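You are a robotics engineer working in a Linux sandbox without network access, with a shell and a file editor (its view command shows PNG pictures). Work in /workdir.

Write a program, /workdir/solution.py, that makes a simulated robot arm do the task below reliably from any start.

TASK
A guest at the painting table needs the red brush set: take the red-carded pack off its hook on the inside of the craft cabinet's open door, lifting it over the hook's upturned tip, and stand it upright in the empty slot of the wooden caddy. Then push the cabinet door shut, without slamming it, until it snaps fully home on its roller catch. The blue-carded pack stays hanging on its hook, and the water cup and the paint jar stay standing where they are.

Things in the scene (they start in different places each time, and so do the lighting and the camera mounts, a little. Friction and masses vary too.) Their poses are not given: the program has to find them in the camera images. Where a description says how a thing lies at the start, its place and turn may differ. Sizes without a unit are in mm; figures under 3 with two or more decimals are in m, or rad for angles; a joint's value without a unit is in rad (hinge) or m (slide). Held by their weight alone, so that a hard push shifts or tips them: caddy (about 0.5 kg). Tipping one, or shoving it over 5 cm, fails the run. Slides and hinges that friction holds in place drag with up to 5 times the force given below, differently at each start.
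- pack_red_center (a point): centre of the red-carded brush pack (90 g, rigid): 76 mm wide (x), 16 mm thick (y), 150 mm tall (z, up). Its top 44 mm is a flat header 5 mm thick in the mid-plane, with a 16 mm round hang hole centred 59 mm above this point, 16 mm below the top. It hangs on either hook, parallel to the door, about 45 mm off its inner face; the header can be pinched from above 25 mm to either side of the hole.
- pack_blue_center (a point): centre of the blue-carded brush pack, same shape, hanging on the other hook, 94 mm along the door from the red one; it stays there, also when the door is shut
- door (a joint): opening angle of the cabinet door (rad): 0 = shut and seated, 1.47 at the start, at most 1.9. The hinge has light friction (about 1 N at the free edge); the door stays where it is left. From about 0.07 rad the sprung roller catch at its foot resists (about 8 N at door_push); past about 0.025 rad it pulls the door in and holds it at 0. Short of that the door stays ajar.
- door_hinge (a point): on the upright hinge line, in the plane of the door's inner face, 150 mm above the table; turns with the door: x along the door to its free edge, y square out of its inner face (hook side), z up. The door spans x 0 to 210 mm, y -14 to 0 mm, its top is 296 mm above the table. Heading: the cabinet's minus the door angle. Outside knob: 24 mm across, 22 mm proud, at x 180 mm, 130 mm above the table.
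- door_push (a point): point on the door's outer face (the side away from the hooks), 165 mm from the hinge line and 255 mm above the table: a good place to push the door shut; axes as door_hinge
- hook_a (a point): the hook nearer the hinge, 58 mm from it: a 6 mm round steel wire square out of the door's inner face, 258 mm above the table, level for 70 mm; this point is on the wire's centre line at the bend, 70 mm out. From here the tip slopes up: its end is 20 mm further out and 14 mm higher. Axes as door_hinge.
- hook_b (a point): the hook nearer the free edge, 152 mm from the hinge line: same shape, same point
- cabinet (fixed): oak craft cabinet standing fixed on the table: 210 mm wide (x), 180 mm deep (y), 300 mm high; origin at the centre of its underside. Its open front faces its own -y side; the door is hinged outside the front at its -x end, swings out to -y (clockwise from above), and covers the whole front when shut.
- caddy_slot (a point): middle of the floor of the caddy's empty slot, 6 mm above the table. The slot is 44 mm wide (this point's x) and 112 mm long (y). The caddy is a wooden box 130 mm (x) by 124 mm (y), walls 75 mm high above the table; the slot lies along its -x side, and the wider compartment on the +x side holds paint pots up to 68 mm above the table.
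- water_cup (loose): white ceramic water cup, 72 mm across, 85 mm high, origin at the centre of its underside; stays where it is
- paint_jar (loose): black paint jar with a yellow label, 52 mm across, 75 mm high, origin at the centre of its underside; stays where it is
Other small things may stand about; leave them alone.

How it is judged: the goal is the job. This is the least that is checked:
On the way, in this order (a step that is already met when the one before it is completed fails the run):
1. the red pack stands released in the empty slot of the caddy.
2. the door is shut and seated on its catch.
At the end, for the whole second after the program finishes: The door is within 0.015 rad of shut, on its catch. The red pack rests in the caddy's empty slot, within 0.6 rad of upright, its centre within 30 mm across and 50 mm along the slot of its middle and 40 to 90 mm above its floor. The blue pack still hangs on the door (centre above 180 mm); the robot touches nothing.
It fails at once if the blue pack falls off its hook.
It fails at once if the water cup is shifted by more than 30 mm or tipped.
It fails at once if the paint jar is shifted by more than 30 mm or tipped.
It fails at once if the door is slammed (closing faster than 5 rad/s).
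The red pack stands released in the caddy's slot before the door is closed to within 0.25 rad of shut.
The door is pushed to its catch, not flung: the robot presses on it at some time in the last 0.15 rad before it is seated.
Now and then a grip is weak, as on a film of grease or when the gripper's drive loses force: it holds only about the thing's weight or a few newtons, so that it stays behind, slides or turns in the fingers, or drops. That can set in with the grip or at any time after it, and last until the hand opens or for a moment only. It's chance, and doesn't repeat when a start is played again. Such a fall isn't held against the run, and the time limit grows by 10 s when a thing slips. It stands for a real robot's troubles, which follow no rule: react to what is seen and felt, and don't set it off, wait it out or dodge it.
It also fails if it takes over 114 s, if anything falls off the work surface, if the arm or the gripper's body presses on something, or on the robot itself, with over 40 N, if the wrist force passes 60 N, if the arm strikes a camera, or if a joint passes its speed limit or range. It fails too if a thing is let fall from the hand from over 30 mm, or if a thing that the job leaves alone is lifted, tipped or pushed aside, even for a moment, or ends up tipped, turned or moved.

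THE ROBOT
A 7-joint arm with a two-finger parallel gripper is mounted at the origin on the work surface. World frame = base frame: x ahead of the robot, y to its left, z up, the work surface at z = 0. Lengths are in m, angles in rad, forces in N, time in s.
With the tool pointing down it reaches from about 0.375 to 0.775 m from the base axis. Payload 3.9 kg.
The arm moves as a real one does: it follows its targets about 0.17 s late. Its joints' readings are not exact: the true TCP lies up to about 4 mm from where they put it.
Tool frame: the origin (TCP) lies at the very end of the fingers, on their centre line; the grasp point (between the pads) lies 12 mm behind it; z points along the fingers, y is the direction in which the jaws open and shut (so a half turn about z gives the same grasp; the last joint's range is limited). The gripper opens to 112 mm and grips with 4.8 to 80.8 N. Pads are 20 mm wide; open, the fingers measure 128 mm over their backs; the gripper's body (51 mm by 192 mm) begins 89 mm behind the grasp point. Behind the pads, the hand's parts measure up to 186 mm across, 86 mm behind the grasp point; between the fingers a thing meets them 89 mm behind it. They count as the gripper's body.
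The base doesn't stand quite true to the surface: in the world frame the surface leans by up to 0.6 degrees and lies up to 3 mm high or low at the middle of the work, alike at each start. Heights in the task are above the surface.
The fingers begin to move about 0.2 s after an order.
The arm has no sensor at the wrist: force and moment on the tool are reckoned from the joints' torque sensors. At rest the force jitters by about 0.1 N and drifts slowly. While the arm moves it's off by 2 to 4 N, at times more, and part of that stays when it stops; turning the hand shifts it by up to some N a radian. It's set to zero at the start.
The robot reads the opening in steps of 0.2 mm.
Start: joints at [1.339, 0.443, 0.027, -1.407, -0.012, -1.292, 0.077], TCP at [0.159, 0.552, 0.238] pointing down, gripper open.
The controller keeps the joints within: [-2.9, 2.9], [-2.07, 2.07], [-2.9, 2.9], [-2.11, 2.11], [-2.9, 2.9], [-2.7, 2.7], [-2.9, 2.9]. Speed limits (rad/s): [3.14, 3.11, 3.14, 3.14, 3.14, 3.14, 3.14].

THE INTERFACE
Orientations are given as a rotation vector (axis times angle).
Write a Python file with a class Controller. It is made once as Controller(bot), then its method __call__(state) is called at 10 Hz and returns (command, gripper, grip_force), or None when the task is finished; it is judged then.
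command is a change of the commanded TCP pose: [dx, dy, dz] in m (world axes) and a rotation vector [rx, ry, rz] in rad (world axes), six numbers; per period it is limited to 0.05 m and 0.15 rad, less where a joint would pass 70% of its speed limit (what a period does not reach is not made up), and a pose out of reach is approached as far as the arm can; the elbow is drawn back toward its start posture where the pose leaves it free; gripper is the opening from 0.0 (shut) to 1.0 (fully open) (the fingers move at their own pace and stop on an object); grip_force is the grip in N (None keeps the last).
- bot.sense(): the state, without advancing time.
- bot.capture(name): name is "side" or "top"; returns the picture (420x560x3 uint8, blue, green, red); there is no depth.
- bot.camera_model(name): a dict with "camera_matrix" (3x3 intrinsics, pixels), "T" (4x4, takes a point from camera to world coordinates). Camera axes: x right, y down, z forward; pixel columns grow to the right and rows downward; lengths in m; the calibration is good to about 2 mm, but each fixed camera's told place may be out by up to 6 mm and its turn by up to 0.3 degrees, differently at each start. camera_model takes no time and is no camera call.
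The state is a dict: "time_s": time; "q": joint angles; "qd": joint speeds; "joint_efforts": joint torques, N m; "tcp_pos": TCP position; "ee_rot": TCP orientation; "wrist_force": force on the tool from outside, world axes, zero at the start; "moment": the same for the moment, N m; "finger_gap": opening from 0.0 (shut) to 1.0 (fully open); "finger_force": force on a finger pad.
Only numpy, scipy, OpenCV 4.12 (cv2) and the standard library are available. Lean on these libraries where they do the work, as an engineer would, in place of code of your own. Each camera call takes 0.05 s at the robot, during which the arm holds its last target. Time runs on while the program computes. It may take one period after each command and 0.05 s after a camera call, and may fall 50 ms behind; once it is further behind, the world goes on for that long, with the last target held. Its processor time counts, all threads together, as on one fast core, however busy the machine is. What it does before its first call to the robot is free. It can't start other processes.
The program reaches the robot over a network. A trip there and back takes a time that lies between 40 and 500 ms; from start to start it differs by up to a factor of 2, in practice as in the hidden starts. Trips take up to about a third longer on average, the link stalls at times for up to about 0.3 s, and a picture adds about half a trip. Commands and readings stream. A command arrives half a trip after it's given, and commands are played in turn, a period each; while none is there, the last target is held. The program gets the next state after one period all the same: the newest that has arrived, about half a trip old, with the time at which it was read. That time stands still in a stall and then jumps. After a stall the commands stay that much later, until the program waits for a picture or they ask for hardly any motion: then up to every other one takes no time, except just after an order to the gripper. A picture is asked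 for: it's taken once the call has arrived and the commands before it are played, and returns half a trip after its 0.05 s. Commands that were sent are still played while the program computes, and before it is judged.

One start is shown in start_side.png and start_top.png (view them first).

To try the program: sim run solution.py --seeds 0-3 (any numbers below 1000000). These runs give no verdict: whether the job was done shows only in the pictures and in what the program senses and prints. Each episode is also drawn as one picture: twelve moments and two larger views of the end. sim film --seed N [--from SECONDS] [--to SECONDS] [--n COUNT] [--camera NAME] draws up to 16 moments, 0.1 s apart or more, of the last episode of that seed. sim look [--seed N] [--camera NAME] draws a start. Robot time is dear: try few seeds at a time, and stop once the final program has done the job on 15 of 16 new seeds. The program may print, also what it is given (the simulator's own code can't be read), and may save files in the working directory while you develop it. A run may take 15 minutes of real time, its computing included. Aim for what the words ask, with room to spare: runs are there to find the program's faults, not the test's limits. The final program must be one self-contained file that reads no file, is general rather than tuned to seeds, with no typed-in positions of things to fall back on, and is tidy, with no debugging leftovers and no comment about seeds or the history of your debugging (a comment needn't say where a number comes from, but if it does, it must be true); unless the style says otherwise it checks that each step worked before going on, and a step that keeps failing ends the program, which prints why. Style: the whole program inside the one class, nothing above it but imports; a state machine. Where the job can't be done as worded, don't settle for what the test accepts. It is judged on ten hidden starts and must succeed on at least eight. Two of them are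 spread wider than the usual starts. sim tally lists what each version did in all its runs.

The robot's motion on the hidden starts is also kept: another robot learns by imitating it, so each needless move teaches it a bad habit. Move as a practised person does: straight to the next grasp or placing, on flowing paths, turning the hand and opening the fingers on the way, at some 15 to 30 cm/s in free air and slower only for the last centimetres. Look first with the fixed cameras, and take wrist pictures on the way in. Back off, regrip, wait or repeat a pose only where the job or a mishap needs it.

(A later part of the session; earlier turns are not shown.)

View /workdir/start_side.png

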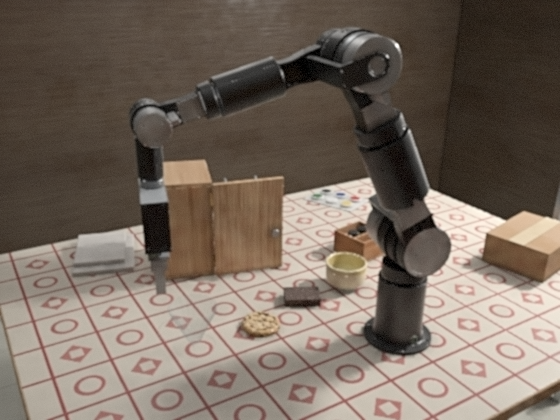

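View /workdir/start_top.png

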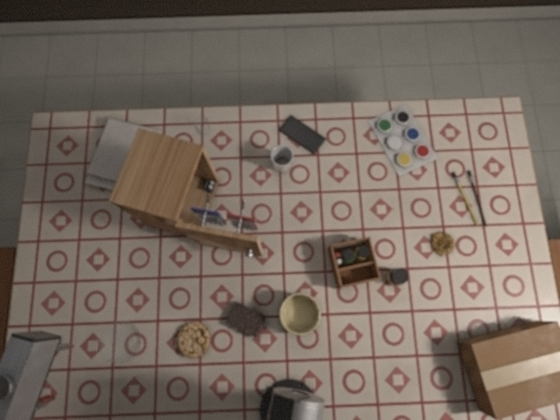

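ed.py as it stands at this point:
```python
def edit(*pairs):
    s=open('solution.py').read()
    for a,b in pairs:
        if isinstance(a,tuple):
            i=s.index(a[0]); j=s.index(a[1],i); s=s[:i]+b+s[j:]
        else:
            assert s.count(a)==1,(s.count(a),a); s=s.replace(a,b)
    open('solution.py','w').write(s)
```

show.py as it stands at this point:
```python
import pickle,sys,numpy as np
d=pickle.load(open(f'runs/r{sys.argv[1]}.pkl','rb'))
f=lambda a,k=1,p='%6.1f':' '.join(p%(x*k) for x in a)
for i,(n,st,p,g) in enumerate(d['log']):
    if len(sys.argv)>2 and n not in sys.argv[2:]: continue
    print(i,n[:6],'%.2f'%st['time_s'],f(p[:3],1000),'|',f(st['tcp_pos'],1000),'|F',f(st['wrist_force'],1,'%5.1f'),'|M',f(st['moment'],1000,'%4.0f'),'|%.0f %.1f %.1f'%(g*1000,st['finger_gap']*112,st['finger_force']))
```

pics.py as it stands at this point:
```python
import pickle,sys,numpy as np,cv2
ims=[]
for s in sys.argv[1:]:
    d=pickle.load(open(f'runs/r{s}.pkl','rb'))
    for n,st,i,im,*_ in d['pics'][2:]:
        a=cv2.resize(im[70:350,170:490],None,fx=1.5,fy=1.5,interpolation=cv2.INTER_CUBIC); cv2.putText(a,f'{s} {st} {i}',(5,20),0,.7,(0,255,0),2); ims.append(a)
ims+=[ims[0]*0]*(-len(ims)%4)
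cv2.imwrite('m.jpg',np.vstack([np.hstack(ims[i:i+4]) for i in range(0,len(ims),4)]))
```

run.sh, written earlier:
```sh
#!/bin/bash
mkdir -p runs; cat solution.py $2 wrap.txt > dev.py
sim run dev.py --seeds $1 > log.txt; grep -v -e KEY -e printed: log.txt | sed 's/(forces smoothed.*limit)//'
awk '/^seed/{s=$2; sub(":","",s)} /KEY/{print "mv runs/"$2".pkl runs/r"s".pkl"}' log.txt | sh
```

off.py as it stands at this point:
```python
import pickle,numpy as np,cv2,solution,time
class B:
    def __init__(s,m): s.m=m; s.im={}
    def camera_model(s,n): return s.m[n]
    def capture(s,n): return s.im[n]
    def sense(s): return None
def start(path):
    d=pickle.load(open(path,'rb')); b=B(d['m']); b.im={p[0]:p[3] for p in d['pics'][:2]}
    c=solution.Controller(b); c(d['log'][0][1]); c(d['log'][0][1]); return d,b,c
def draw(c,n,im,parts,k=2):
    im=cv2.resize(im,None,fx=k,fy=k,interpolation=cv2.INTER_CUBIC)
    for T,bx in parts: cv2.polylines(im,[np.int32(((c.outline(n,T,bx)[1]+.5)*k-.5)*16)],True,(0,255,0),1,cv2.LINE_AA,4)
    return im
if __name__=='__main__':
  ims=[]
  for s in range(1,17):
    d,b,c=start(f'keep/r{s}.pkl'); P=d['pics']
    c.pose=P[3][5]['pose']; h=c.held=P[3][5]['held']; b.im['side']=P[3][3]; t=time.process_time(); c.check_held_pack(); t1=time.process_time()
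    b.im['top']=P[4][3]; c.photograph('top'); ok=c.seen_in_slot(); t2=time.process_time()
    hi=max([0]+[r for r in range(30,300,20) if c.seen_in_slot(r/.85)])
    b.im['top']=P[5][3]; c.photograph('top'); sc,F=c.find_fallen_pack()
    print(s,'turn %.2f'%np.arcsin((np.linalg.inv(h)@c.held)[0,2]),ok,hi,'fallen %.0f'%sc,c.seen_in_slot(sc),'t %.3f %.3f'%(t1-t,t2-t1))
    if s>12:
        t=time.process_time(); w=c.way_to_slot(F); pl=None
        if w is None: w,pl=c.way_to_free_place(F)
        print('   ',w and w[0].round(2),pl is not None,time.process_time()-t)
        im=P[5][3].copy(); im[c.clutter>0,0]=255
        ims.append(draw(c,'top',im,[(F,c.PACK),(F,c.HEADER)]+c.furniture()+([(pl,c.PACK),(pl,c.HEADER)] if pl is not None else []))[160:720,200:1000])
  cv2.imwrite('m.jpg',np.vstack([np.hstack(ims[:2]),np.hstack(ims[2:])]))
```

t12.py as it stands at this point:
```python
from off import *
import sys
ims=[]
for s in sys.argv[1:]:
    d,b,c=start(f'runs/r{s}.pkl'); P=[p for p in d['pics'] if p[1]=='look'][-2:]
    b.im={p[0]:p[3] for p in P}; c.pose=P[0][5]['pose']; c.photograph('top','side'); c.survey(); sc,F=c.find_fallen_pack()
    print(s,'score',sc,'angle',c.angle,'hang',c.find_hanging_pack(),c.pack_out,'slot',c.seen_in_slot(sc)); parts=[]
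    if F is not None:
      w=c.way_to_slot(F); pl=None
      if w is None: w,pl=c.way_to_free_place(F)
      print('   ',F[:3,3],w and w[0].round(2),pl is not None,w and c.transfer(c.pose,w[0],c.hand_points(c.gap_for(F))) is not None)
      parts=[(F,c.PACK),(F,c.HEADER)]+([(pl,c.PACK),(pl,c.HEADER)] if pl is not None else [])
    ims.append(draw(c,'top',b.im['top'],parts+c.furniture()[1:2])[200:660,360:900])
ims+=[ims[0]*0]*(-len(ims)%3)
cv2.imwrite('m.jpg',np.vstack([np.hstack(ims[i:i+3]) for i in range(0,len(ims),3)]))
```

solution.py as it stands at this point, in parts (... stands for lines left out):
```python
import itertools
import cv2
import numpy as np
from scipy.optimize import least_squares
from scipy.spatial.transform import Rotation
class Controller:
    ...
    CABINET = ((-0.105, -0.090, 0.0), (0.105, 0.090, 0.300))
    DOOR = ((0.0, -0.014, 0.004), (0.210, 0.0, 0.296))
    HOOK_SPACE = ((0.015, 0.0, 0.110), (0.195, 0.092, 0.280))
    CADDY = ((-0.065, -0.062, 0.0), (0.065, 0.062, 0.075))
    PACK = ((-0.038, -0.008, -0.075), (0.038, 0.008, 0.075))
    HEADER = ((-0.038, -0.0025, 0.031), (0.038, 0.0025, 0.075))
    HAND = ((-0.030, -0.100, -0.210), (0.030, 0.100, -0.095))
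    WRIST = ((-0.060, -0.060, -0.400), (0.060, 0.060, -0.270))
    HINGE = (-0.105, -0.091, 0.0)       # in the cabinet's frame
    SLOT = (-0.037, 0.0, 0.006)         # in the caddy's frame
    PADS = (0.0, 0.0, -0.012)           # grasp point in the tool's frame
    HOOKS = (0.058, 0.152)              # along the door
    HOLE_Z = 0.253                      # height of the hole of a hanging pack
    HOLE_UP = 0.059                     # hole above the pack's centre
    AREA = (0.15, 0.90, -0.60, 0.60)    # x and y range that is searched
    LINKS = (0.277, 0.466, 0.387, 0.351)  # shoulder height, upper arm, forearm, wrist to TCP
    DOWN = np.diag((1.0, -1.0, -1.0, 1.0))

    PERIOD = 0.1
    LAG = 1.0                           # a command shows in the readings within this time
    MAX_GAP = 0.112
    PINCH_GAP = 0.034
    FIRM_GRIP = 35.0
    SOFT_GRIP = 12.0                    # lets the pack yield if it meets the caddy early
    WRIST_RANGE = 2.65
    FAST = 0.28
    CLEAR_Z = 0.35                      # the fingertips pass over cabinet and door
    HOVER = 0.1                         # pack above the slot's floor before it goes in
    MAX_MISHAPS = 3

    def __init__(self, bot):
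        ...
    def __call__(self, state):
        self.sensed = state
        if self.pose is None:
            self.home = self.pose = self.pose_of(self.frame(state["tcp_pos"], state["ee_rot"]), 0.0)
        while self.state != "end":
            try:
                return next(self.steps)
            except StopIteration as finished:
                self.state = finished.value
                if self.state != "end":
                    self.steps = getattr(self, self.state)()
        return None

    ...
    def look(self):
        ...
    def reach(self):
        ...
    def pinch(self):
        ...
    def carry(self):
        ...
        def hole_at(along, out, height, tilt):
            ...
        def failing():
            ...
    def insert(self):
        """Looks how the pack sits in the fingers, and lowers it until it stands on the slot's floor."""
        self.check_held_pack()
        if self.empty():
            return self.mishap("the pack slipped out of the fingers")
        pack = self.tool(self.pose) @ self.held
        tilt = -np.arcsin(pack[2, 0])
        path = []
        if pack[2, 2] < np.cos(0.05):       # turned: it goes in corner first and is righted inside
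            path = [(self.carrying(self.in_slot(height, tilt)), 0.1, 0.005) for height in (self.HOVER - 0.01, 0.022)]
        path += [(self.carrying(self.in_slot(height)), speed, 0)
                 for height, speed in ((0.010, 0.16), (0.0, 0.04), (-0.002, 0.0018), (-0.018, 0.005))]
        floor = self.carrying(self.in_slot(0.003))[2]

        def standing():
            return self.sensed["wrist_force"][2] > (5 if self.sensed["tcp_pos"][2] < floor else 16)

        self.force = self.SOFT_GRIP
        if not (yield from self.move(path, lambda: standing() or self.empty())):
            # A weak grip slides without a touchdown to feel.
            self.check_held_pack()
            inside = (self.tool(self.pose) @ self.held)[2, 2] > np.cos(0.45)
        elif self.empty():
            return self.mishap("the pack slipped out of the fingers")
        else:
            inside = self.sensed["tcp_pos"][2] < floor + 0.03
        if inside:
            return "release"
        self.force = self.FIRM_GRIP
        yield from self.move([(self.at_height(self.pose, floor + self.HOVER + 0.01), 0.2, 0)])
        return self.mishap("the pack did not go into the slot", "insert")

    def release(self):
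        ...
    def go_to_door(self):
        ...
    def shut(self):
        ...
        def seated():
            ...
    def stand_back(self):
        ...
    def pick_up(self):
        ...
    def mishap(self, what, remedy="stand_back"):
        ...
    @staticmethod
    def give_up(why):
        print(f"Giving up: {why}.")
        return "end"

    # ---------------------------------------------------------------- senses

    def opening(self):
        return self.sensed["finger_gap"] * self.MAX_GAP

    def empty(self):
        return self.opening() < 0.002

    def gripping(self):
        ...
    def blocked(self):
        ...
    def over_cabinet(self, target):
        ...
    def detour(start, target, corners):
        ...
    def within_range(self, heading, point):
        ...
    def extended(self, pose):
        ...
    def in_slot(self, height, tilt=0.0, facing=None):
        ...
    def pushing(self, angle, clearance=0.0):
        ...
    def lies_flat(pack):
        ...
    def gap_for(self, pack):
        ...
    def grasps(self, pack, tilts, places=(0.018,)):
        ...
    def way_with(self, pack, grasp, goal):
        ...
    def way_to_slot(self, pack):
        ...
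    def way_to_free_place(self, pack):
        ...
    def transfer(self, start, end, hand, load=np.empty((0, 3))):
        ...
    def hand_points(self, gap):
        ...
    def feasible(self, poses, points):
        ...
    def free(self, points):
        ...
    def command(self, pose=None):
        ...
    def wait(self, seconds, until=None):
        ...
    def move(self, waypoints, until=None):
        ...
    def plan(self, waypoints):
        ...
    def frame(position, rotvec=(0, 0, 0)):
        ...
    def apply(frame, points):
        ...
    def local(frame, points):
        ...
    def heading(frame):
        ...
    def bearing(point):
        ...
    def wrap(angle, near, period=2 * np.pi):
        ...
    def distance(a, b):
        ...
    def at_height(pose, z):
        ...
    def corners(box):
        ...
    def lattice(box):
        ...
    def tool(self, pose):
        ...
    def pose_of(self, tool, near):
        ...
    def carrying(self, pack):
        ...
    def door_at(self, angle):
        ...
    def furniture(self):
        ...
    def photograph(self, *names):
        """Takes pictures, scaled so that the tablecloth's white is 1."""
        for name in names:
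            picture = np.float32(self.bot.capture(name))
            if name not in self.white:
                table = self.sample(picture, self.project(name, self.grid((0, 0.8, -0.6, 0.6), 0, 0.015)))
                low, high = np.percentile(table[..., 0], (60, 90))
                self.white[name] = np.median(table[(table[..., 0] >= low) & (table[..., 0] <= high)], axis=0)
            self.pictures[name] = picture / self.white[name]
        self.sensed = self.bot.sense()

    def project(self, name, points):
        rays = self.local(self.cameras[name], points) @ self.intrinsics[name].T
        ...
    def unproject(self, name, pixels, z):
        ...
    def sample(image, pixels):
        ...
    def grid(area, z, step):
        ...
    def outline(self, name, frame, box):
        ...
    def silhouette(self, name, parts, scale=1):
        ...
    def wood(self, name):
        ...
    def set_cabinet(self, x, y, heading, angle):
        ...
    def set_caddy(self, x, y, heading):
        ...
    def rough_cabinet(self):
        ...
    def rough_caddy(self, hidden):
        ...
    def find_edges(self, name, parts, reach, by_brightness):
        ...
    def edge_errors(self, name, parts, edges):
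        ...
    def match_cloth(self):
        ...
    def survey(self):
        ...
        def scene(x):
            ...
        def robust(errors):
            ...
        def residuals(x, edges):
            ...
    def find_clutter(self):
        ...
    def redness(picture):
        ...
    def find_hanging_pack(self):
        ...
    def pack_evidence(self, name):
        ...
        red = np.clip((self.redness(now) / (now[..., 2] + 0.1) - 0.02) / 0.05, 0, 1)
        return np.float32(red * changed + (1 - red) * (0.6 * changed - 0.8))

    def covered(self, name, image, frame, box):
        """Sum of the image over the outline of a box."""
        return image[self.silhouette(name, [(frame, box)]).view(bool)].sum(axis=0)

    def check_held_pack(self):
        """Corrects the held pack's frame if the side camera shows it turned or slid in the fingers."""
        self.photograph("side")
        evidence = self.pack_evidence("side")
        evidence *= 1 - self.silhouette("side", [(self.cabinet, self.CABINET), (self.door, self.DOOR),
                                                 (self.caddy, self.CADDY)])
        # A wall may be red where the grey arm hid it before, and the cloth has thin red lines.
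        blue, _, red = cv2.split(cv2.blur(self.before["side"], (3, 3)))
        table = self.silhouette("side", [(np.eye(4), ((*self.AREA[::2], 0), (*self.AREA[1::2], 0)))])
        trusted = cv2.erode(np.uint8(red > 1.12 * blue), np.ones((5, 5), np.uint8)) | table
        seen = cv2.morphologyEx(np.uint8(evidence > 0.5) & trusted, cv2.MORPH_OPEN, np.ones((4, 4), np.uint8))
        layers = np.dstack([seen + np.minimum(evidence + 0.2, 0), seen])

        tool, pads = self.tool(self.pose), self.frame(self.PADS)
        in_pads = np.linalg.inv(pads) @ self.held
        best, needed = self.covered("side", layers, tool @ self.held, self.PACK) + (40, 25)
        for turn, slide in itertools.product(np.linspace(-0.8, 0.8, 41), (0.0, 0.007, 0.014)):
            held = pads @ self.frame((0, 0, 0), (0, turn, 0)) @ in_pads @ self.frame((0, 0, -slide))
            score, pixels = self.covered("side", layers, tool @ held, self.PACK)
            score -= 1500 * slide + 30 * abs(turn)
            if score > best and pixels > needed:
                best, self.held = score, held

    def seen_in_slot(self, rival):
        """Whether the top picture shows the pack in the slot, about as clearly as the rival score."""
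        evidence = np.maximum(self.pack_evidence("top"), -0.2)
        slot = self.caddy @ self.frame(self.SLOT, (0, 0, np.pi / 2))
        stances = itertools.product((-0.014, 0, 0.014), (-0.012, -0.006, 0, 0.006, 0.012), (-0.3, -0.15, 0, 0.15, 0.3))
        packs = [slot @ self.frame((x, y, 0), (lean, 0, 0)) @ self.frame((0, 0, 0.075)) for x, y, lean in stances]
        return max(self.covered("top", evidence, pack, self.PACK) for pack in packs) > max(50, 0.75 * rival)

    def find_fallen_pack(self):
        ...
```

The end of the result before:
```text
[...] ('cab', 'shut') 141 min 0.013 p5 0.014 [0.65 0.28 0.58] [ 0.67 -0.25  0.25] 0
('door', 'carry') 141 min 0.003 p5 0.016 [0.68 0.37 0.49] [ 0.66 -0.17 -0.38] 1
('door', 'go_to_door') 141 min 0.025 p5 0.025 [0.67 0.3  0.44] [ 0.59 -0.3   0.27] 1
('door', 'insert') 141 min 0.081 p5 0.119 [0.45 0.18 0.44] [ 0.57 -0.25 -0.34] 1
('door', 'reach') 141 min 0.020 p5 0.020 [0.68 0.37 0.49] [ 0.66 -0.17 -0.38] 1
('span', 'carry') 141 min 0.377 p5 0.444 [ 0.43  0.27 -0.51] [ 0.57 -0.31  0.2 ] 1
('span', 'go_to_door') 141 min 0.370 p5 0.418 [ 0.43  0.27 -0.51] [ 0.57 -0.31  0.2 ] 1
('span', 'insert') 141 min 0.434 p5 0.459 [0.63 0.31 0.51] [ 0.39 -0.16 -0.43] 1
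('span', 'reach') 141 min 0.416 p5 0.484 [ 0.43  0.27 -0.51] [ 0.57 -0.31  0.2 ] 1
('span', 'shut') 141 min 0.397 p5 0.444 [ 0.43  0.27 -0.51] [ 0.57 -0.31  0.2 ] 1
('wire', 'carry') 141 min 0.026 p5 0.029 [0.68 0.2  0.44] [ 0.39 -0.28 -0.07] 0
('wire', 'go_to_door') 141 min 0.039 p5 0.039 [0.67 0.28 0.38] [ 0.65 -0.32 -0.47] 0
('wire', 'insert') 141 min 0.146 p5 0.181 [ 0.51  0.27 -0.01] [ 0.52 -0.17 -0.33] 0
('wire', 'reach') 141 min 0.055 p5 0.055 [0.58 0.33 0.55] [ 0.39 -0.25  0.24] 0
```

```bash
cd /workdir; python3 - <<'E'
import pickle,numpy as np
for s in range(1,13):
    d=pickle.load(open(f'keep/r{s}.pkl','rb'))
    print(s,[(p[1][:4],round(p[4]['time_s']-d['log'][p[2]][1]['time_s'],2),round(float(np.linalg.norm(p[4]['tcp_pos']-p[5]['pose'][:3]))*1e3,1)) for p in d['pics'][2:5]])
E
```

```text
1 [('inse', 0.59, 2.2), ('inse', 1.18, 0.8), ('go_t', 0.62, 1.4)]
2 [('inse', 0.47, 2.3), ('inse', 0.93, 1.1), ('go_t', 0.48, 4.3)]
3 [('inse', 0.38, 2.6), ('inse', 0.72, 0.8), ('go_t', 0.45, 2.4)]
4 [('inse', 0.82, 1.8), ('inse', 1.42, 0.8), ('go_t', 0.72, 1.4)]
5 [('inse', 0.47, 3.3), ('inse', 0.88, 1.0), ('go_t', 0.45, 2.9)]
6 [('inse', 0.54, 1.8), ('inse', 1.07, 0.7), ('go_t', 0.6, 1.8)]
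7 [('inse', 0.43, 3.7), ('inse', 0.82, 0.9), ('go_t', 0.59, 4.7)]
8 [('inse', 0.76, 2.3), ('inse', 1.3, 0.9), ('go_t', 0.66, 4.6)]
9 [('inse', 0.49, 3.5), ('inse', 0.96, 0.9), ('go_t', 0.49, 2.2)]
10 [('inse', 0.64, 1.2), ('inse', 1.28, 0.9), ('go_t', 0.69, 2.7)]
11 [('inse', 0.41, 3.0), ('inse', 0.79, 1.2), ('go_t', 0.41, 5.5)]
12 [('inse', 0.73, 2.9), ('inse', 1.41, 0.8), ('go_t', 0.64, 2.3)]
```

```bash
cd /workdir; python3 - <<'E'
from ed import edit
edit(("        self.sensed = self.bot.sense()\n","""        self.sensed = self.bot.sense()
        if self.distance(self.sensed["tcp_pos"], self.pose) > 0.012:    # the arm was held short of a target
            self.pose = self.sensed_pose(self.pose[3])
"""),
("""self.pose_of(self.frame(state["tcp_pos"], state["ee_rot"]), 0.0)""","self.sensed_pose(self.bearing(state[\"tcp_pos\"]))"),
("    def opening(self):","""    def sensed_pose(self, near):
        return self.pose_of(self.frame(self.sensed["tcp_pos"], self.sensed["ee_rot"]), near)

    def opening(self):"""),
(("        path = []\n        if pack[2, 2]","        path += [(self.carrying(self.in_slot(height))"),"""        path = [(self.carrying(self.in_slot(self.HOVER, tilt)), 0.15, 0)]
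        if abs(tilt) > 0.05:        # turned: it goes in corner first and is righted inside
            path.append((self.carrying(self.in_slot(0.022, tilt)), 0.1, 0.005))
"""))
E
cat > h_turn.txt <<'E'

_C0=Controller
class Controller(_C0):
    _n=0; _g=0.0048; _f=[]
    def command(s,pose=None):
        d,g,f=_C0.command(s,pose)
        if s.state in('carry','insert') and s._n>=0:
            s._n+=1
            if s._n>17: g=s._g/.112; s._f.append(round(s.sensed['finger_force'],1))
        elif s._n>0: s._n=-1; print(s._f[::3])
        return d,g,f
E
bash run.sh 17 h_turn.txt; bash run.sh 13 h_drop.txt
```

```text
seed 17: ran (21.77 s, 0.67 s of it while the program computed)
  peaks : {'wrist_N': 36.22, 'joint_speed': 0.25}
    Trying again: the pack did not go into the slot.
    [16.9, 16.9, 20.7, 6.9, 7.0, 7.0, 7.0, 7.0, 7.0, 7.0, 11.2, 6.9, 7.8, 7.0, 7.0, 6.9, 7.0, 7.9]
    look@0.0 reach@1.2 pinch@4.7 carry@5.6 insert@9.4 release@13.8 go_to_door@14.3 shut@16.3 end@20.2
seed 17 drawn, picture: /workdir/pics/film_52_17.png
1 run
seed 13: ran (37.06 s, 0.84 s of it while the program computed)
  peaks : {'wrist_N': 22.65, 'joint_speed': 0.44}
    Trying again: the pack slipped or caught on the way.
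    look@0.0 reach@1.5 pinch@5.0 carry@6.0 stand_back@8.7 look@13.1 pick_up@14.6 insert@24.5 release@27.1 go_to_door@27.6 shut@30.5 end@35.4
seed 13 drawn, picture: /workdir/pics/film_53_13.png
1 run
```

```bash
cd /workdir; python3 show.py 17 insert release | cut -c1-84,102-; python3 pics.py 17 13; python3 - <<'E'
import pickle,numpy as np
d=pickle.load(open('runs/r17.pkl','rb'))
for p in d['pics'][2:]: print(p[1],p[5]['held'][:3].round(3))
E
```

View /workdir/m.jpg

```text
82 insert 9.38  446.2 -264.6  221.3 |  507.0 -202.7  229.3 |F   1.6   1.5   0.4 |M -5.0 7.0
83 insert 10.07  446.2 -264.6  211.7 |  447.0 -263.8  225.8 |F   0.7   1.2   1.0 |M  5.0 7.0
84 insert 10.19  446.2 -264.6  196.4 |  446.8 -263.8  225.8 |F   0.5   1.3   0.9 |M  5.0 7.0
85 insert 10.29  446.2 -264.6  180.6 |  446.6 -264.0  225.8 |F   0.7   1.5   0.9 |M  5.0 7.0
86 insert 10.38  446.2 -264.6  164.9 |  446.5 -264.2  225.5 |F   0.7   1.6   1.4 |M  5.0 7.0
87 insert 10.47  446.2 -264.6  149.4 |  446.0 -265.1  223.9 |F   0.9   0.6   1.3 |M  5.0 7.0
88 insert 10.59  446.2 -264.6  138.4 |  445.4 -266.6  218.3 |F   0.7  -0.4   3.1 |M  5.0 7.0
89 insert 10.69  446.2 -264.6  133.1 |  446.0 -266.2  206.1 |F  -0.5  -0.2   1.2 |M  5.0 7.0
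90 insert 10.77  446.2 -264.6  129.1 |  446.0 -266.0  194.6 |F   0.8   0.5   1.2 |M  5.0 7.0
91 insert 10.89  446.2 -264.6  133.2 |  447.4 -265.7  177.3 |F  -0.0   5.5  25.1 |M  5.0 11.2
92 insert 10.97  446.2 -264.6  141.2 |  447.8 -266.0  165.0 |F   1.7   1.3   4.8 |M  5.0 8.0
93 insert 11.10  446.2 -264.6  156.1 |  445.7 -265.4  146.8 |F   0.8   0.8   1.0 |M  5.0 6.9
94 insert 11.19  446.2 -264.6  174.4 |  445.9 -265.0  138.6 |F  -0.4   0.0   0.7 |M  5.0 6.9
95 insert 11.28  446.2 -264.6  192.9 |  446.0 -264.6  133.7 |F   0.5  -0.3   1.0 |M  5.0 7.0
96 insert 11.39  446.2 -264.6  211.3 |  446.4 -264.0  132.9 |F  -0.1  -0.7   0.3 |M  5.0 7.0
97 insert 11.49  446.2 -264.6  226.2 |  444.1 -262.1  134.7 |F   0.6  -0.1  -2.7 |M  5.0 7.8
98 insert 11.59  446.2 -264.6  234.2 |  444.6 -262.7  147.2 |F   0.3   0.6  -2.7 |M  5.0 6.9
99 insert 11.68  446.2 -264.6  238.2 |  445.2 -263.1  162.9 |F  -1.0  -0.2  -1.3 |M  5.0 7.0
100 insert 11.79  446.2 -264.6  234.7 |  445.6 -263.2  182.4 |F   0.3  -0.2  -1.5 |M0 5.0 7.0
101 insert 12.41  446.2 -264.6  224.3 |  446.1 -264.0  237.8 |F  -0.2   0.4  -1.0 |M0 5.0 7.0
102 insert 12.48  446.2 -264.6  208.7 |  446.2 -264.1  238.1 |F  -0.2   0.9  -1.4 |M0 5.0 7.0
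103 insert 12.62  446.2 -264.6  192.7 |  446.3 -264.1  238.5 |F  -0.2   0.6  -1.2 |M0 5.0 7.0
104 insert 12.71  446.2 -264.6  176.8 |  446.3 -264.1  238.5 |F  -0.4   0.3  -1.4 |M0 5.0 7.0
105 insert 12.80  446.2 -264.6  160.8 |  447.1 -264.4  238.1 |F  -0.3   0.3  -0.5 |M0 5.0 7.0
106 insert 12.91  446.2 -264.6  145.7 |  448.1 -265.1  231.8 |F   0.7  -0.1   2.4 |M0 5.0 6.9
107 insert 13.01  446.2 -264.6  136.4 |  447.4 -265.2  218.3 |F   0.4  -0.7   1.8 |M0 5.0 6.9
108 insert 13.09  446.2 -264.6  131.9 |  447.2 -265.4  205.3 |F   0.2   1.0   1.1 |M0 5.0 7.0
109 insert 13.21  446.2 -264.6  127.9 |  447.1 -265.9  186.9 |F  -0.4  -0.0   2.3 |M0 5.0 7.0
110 insert 13.31  446.2 -264.6  125.1 |  447.0 -266.3  171.2 |F   0.1  -0.4   2.1 |M0 5.0 7.0
111 insert 13.41  446.2 -264.6  124.9 |  447.8 -266.1  157.8 |F  -0.1  -0.0   1.0 |M0 5.0 9.7
112 insert 13.52  446.2 -264.6  124.8 |  446.6 -265.7  144.5 |F   0.3   0.9   1.0 |M0 5.0 7.9
113 insert 13.59  446.2 -264.6  124.6 |  446.4 -265.3  138.2 |F  -0.5  -0.2  -0.3 |M0 5.0 8.0
114 insert 13.72  446.2 -264.6  124.4 |  446.4 -265.0  131.3 |F  -0.7   1.1   9.8 |M0 5.0 8.1
115 releas 13.81  446.2 -264.6  130.2 |  447.7 -266.4  130.5 |F  -1.7  -0.6  24.6 |M0 5.0 13.3
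116 releas 13.91  446.2 -264.6  130.2 |  448.3 -267.0  130.3 |F  -2.6  -1.1  28.7 |M29 5.1 15.1
117 releas 14.01  446.2 -264.6  130.2 |  448.8 -267.1  130.2 |F  -3.1  -0.9  31.6 |M29 5.1 15.6
118 releas 14.11  446.2 -264.6  130.2 |  449.1 -267.2  130.1 |F  -3.1  -0.9  34.0 |M29 5.1 16.0
119 releas 14.20  446.2 -264.6  130.2 |  449.3 -267.2  130.1 |F  -3.1  -1.4  35.0 |M29 5.1 16.4
insert [[-1.    -0.     0.     0.026]
 [-0.     1.     0.     0.   ]
 [ 0.     0.    -1.     0.044]]
insert [[-1.    -0.     0.     0.026]
 [-0.     1.     0.     0.   ]
 [ 0.     0.    -1.     0.044]]
go_to_door [[-1.    -0.     0.     0.026]
 [-0.     1.     0.     0.   ]
 [ 0.     0.    -1.     0.044]]
```

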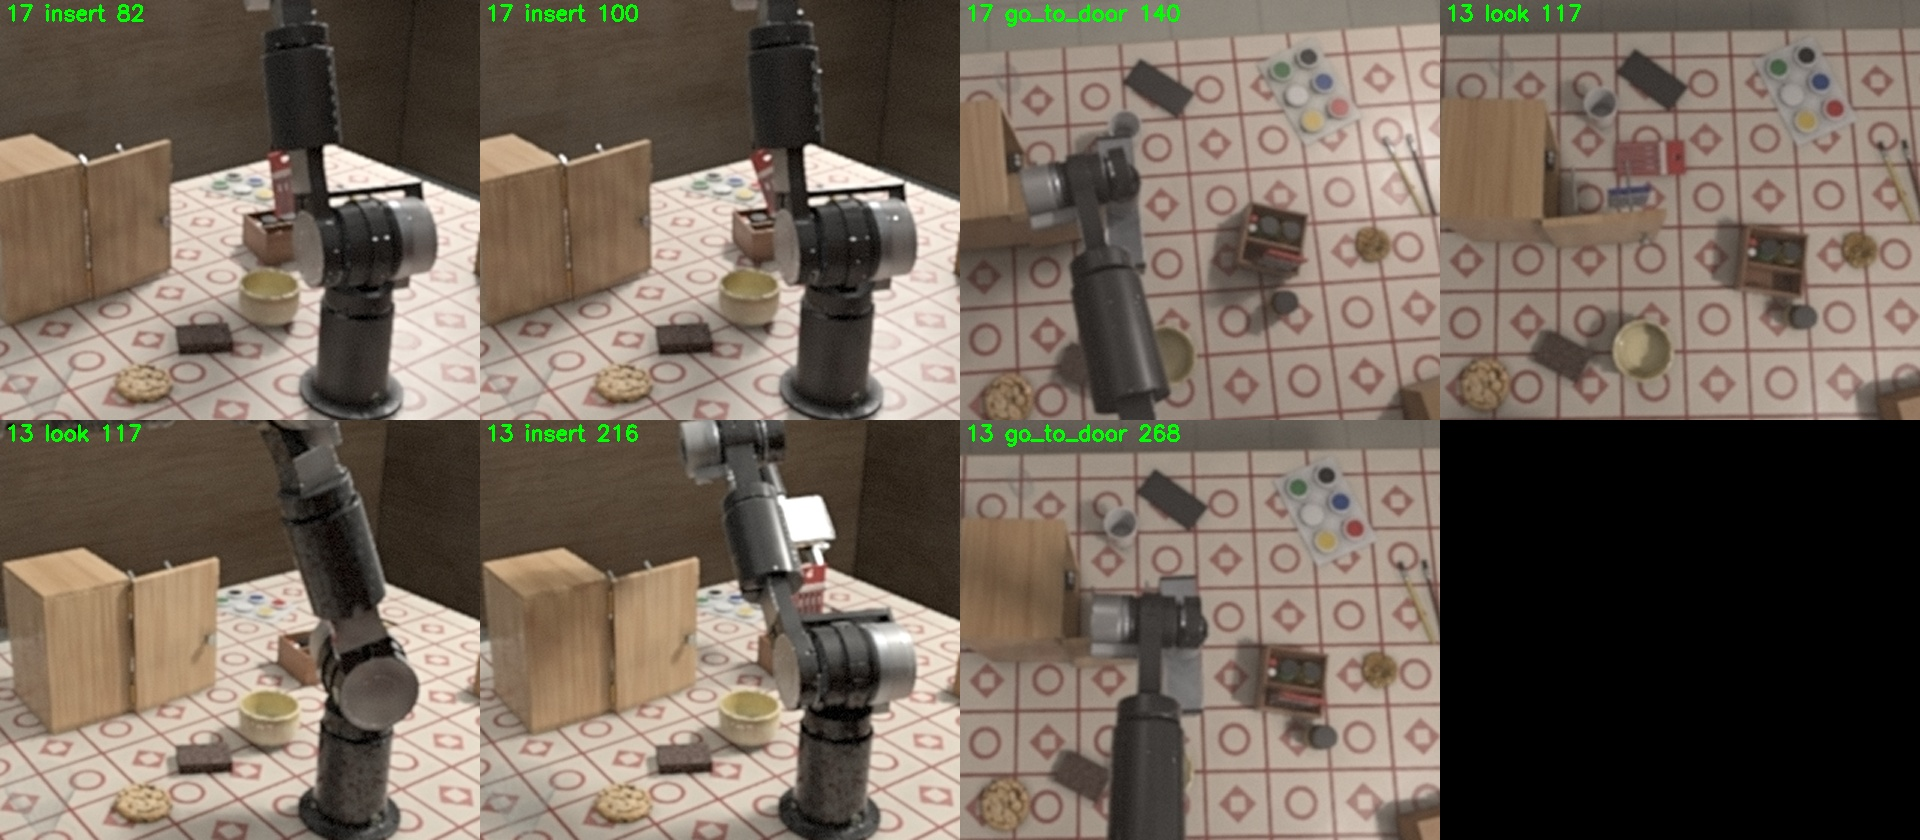

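```bash
cd /workdir; cp runs/r17.pkl keep/; cp runs/r13.pkl keep/r113.pkl; cp runs/r15.pkl keep/r115.pkl; python3 - <<'E'
from ed import edit
edit((("    def check_held_pack","    def seen_in_slot"),'''    def check_held_pack(self):
        """Corrects the held pack's frame if the side camera shows it turned or slid in the fingers.

        The arm hides much of it, so only pixels that surely show pack or background count.
        """
        self.photograph("side")
        evidence = self.pack_evidence("side")
        evidence *= 1 - self.silhouette("side", [(self.cabinet, self.CABINET), (self.door, self.DOOR),
                                                 (self.caddy, self.CADDY)])
        blue, green, red = cv2.split(cv2.blur(self.before["side"], (3, 3)))
        table = self.silhouette("side", [(np.eye(4), ((*self.AREA[::2], 0), (*self.AREA[1::2], 0)))])
        # Beyond the table, a wall may be red where the grey arm hid it before.
        known = cv2.erode(np.uint8(red > 1.12 * blue), np.ones((5, 5), np.uint8)) | table
        seen, missed = [np.float32(cv2.morphologyEx(np.uint8(mask), cv2.MORPH_OPEN, np.ones((4, 4), np.uint8)))
                        for mask in ((evidence > 0.5) & known, (evidence < -0.6) & (green > 0.6))]
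        votes = seen - missed

        tool, pads = self.tool(self.sensed_pose(0.0)), self.frame(self.PADS)
        in_pads = np.linalg.inv(pads) @ self.held
        best = self.covered("side", votes, tool @ self.held, self.PACK) + 25
        for turn, slide in itertools.product(np.linspace(-0.8, 0.8, 41), (0.0, 0.007, 0.014)):
            held = pads @ self.frame((0, 0, 0), (0, turn, 0)) @ in_pads @ self.frame((0, 0, -slide))
            score = self.covered("side", votes, tool @ held, self.PACK) - 1500 * slide - 50 * abs(turn)
            if score > best:
                best, self.held = score, held

'''),
(("        if not (yield from self.move(path, lambda: standing()","        self.force = self.FIRM_GRIP\n        yield from self.move([(self.at_height(self.pose, floor"),'''        yield from self.move(path, lambda: standing() or self.empty())
        early = self.sensed["tcp_pos"][2] - floor
        if self.empty():
            return self.mishap("the pack slipped out of the fingers")
        if standing() and -0.008 < early < 0:
            return "release"
        if early < 0.025:       # no clean touchdown, as with a weak grip: the picture decides
            yield self.command(self.at_height(self.pose, self.sensed["tcp_pos"][2]))
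            self.check_held_pack()
            if (self.tool(self.pose) @ self.held)[2, 2] > np.cos(0.3):
                return "release"
'''),("SOFT_GRIP = 12.0","SOFT_GRIP = 15.0"))
E
sed -i 's/def sense(s): return None/def sense(s): return s.st/; s/b=B(d\[.m.\]); b.im=/b=B(d["m"]); b.st=d["log"][0][1]; b.im=/' off.py; sed -i "s/c.pose=P\[0\]\[5\]\['pose'\];/c.pose=P[0][5]['pose']; b.st=P[0][4];/" t12.py
cat > t13.py <<'E'
from off import *
import sys
ims=[]
for s in sys.argv[2:]:
    d,b,c=start(f'{sys.argv[1]}/r{s}.pkl')
    for p in d['pics']:
        b.st=p[4]; b.im[p[0]]=p[3]; c.pose=p[5]['pose']; n=p[0]
        if p[:2]==('side','insert'):
            h=c.held=p[5]['held']; c.check_held_pack(); txt='%.2f'%np.linalg.norm(cv2.Rodrigues((np.linalg.inv(h)@c.held)[:3,:3])[0]); parts=[(c.tool(c.pose)@c.held,c.PACK)]
        elif p[:2]==('top','go_to_door') and (sys.argv[1]=='runs' or int(s)>16):
            c.photograph('top'); r=c.find_fallen_pack()[0]; txt='%s %d'%(c.seen_in_slot(r),r); parts=[]
        else: continue
        u,v=np.int32(c.project(n,c.apply(c.caddy,(-.037,0,.13)))*3); im=draw(c,n,p[3],parts,3)[v-120:v+120,u-110:u+110].copy(); cv2.putText(im,s+' '+txt,(3,18),0,.6,(0,255,255),2); ims.append(im)
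ims+=[ims[0]*0]*(-len(ims)%8)
cv2.imwrite('m.jpg',np.vstack([np.hstack(ims[i:i+8]) for i in range(0,len(ims),8)]))
E
python3 t13.py keep $(seq 1 12) 17 113 115
```

View /workdir/m.jpg

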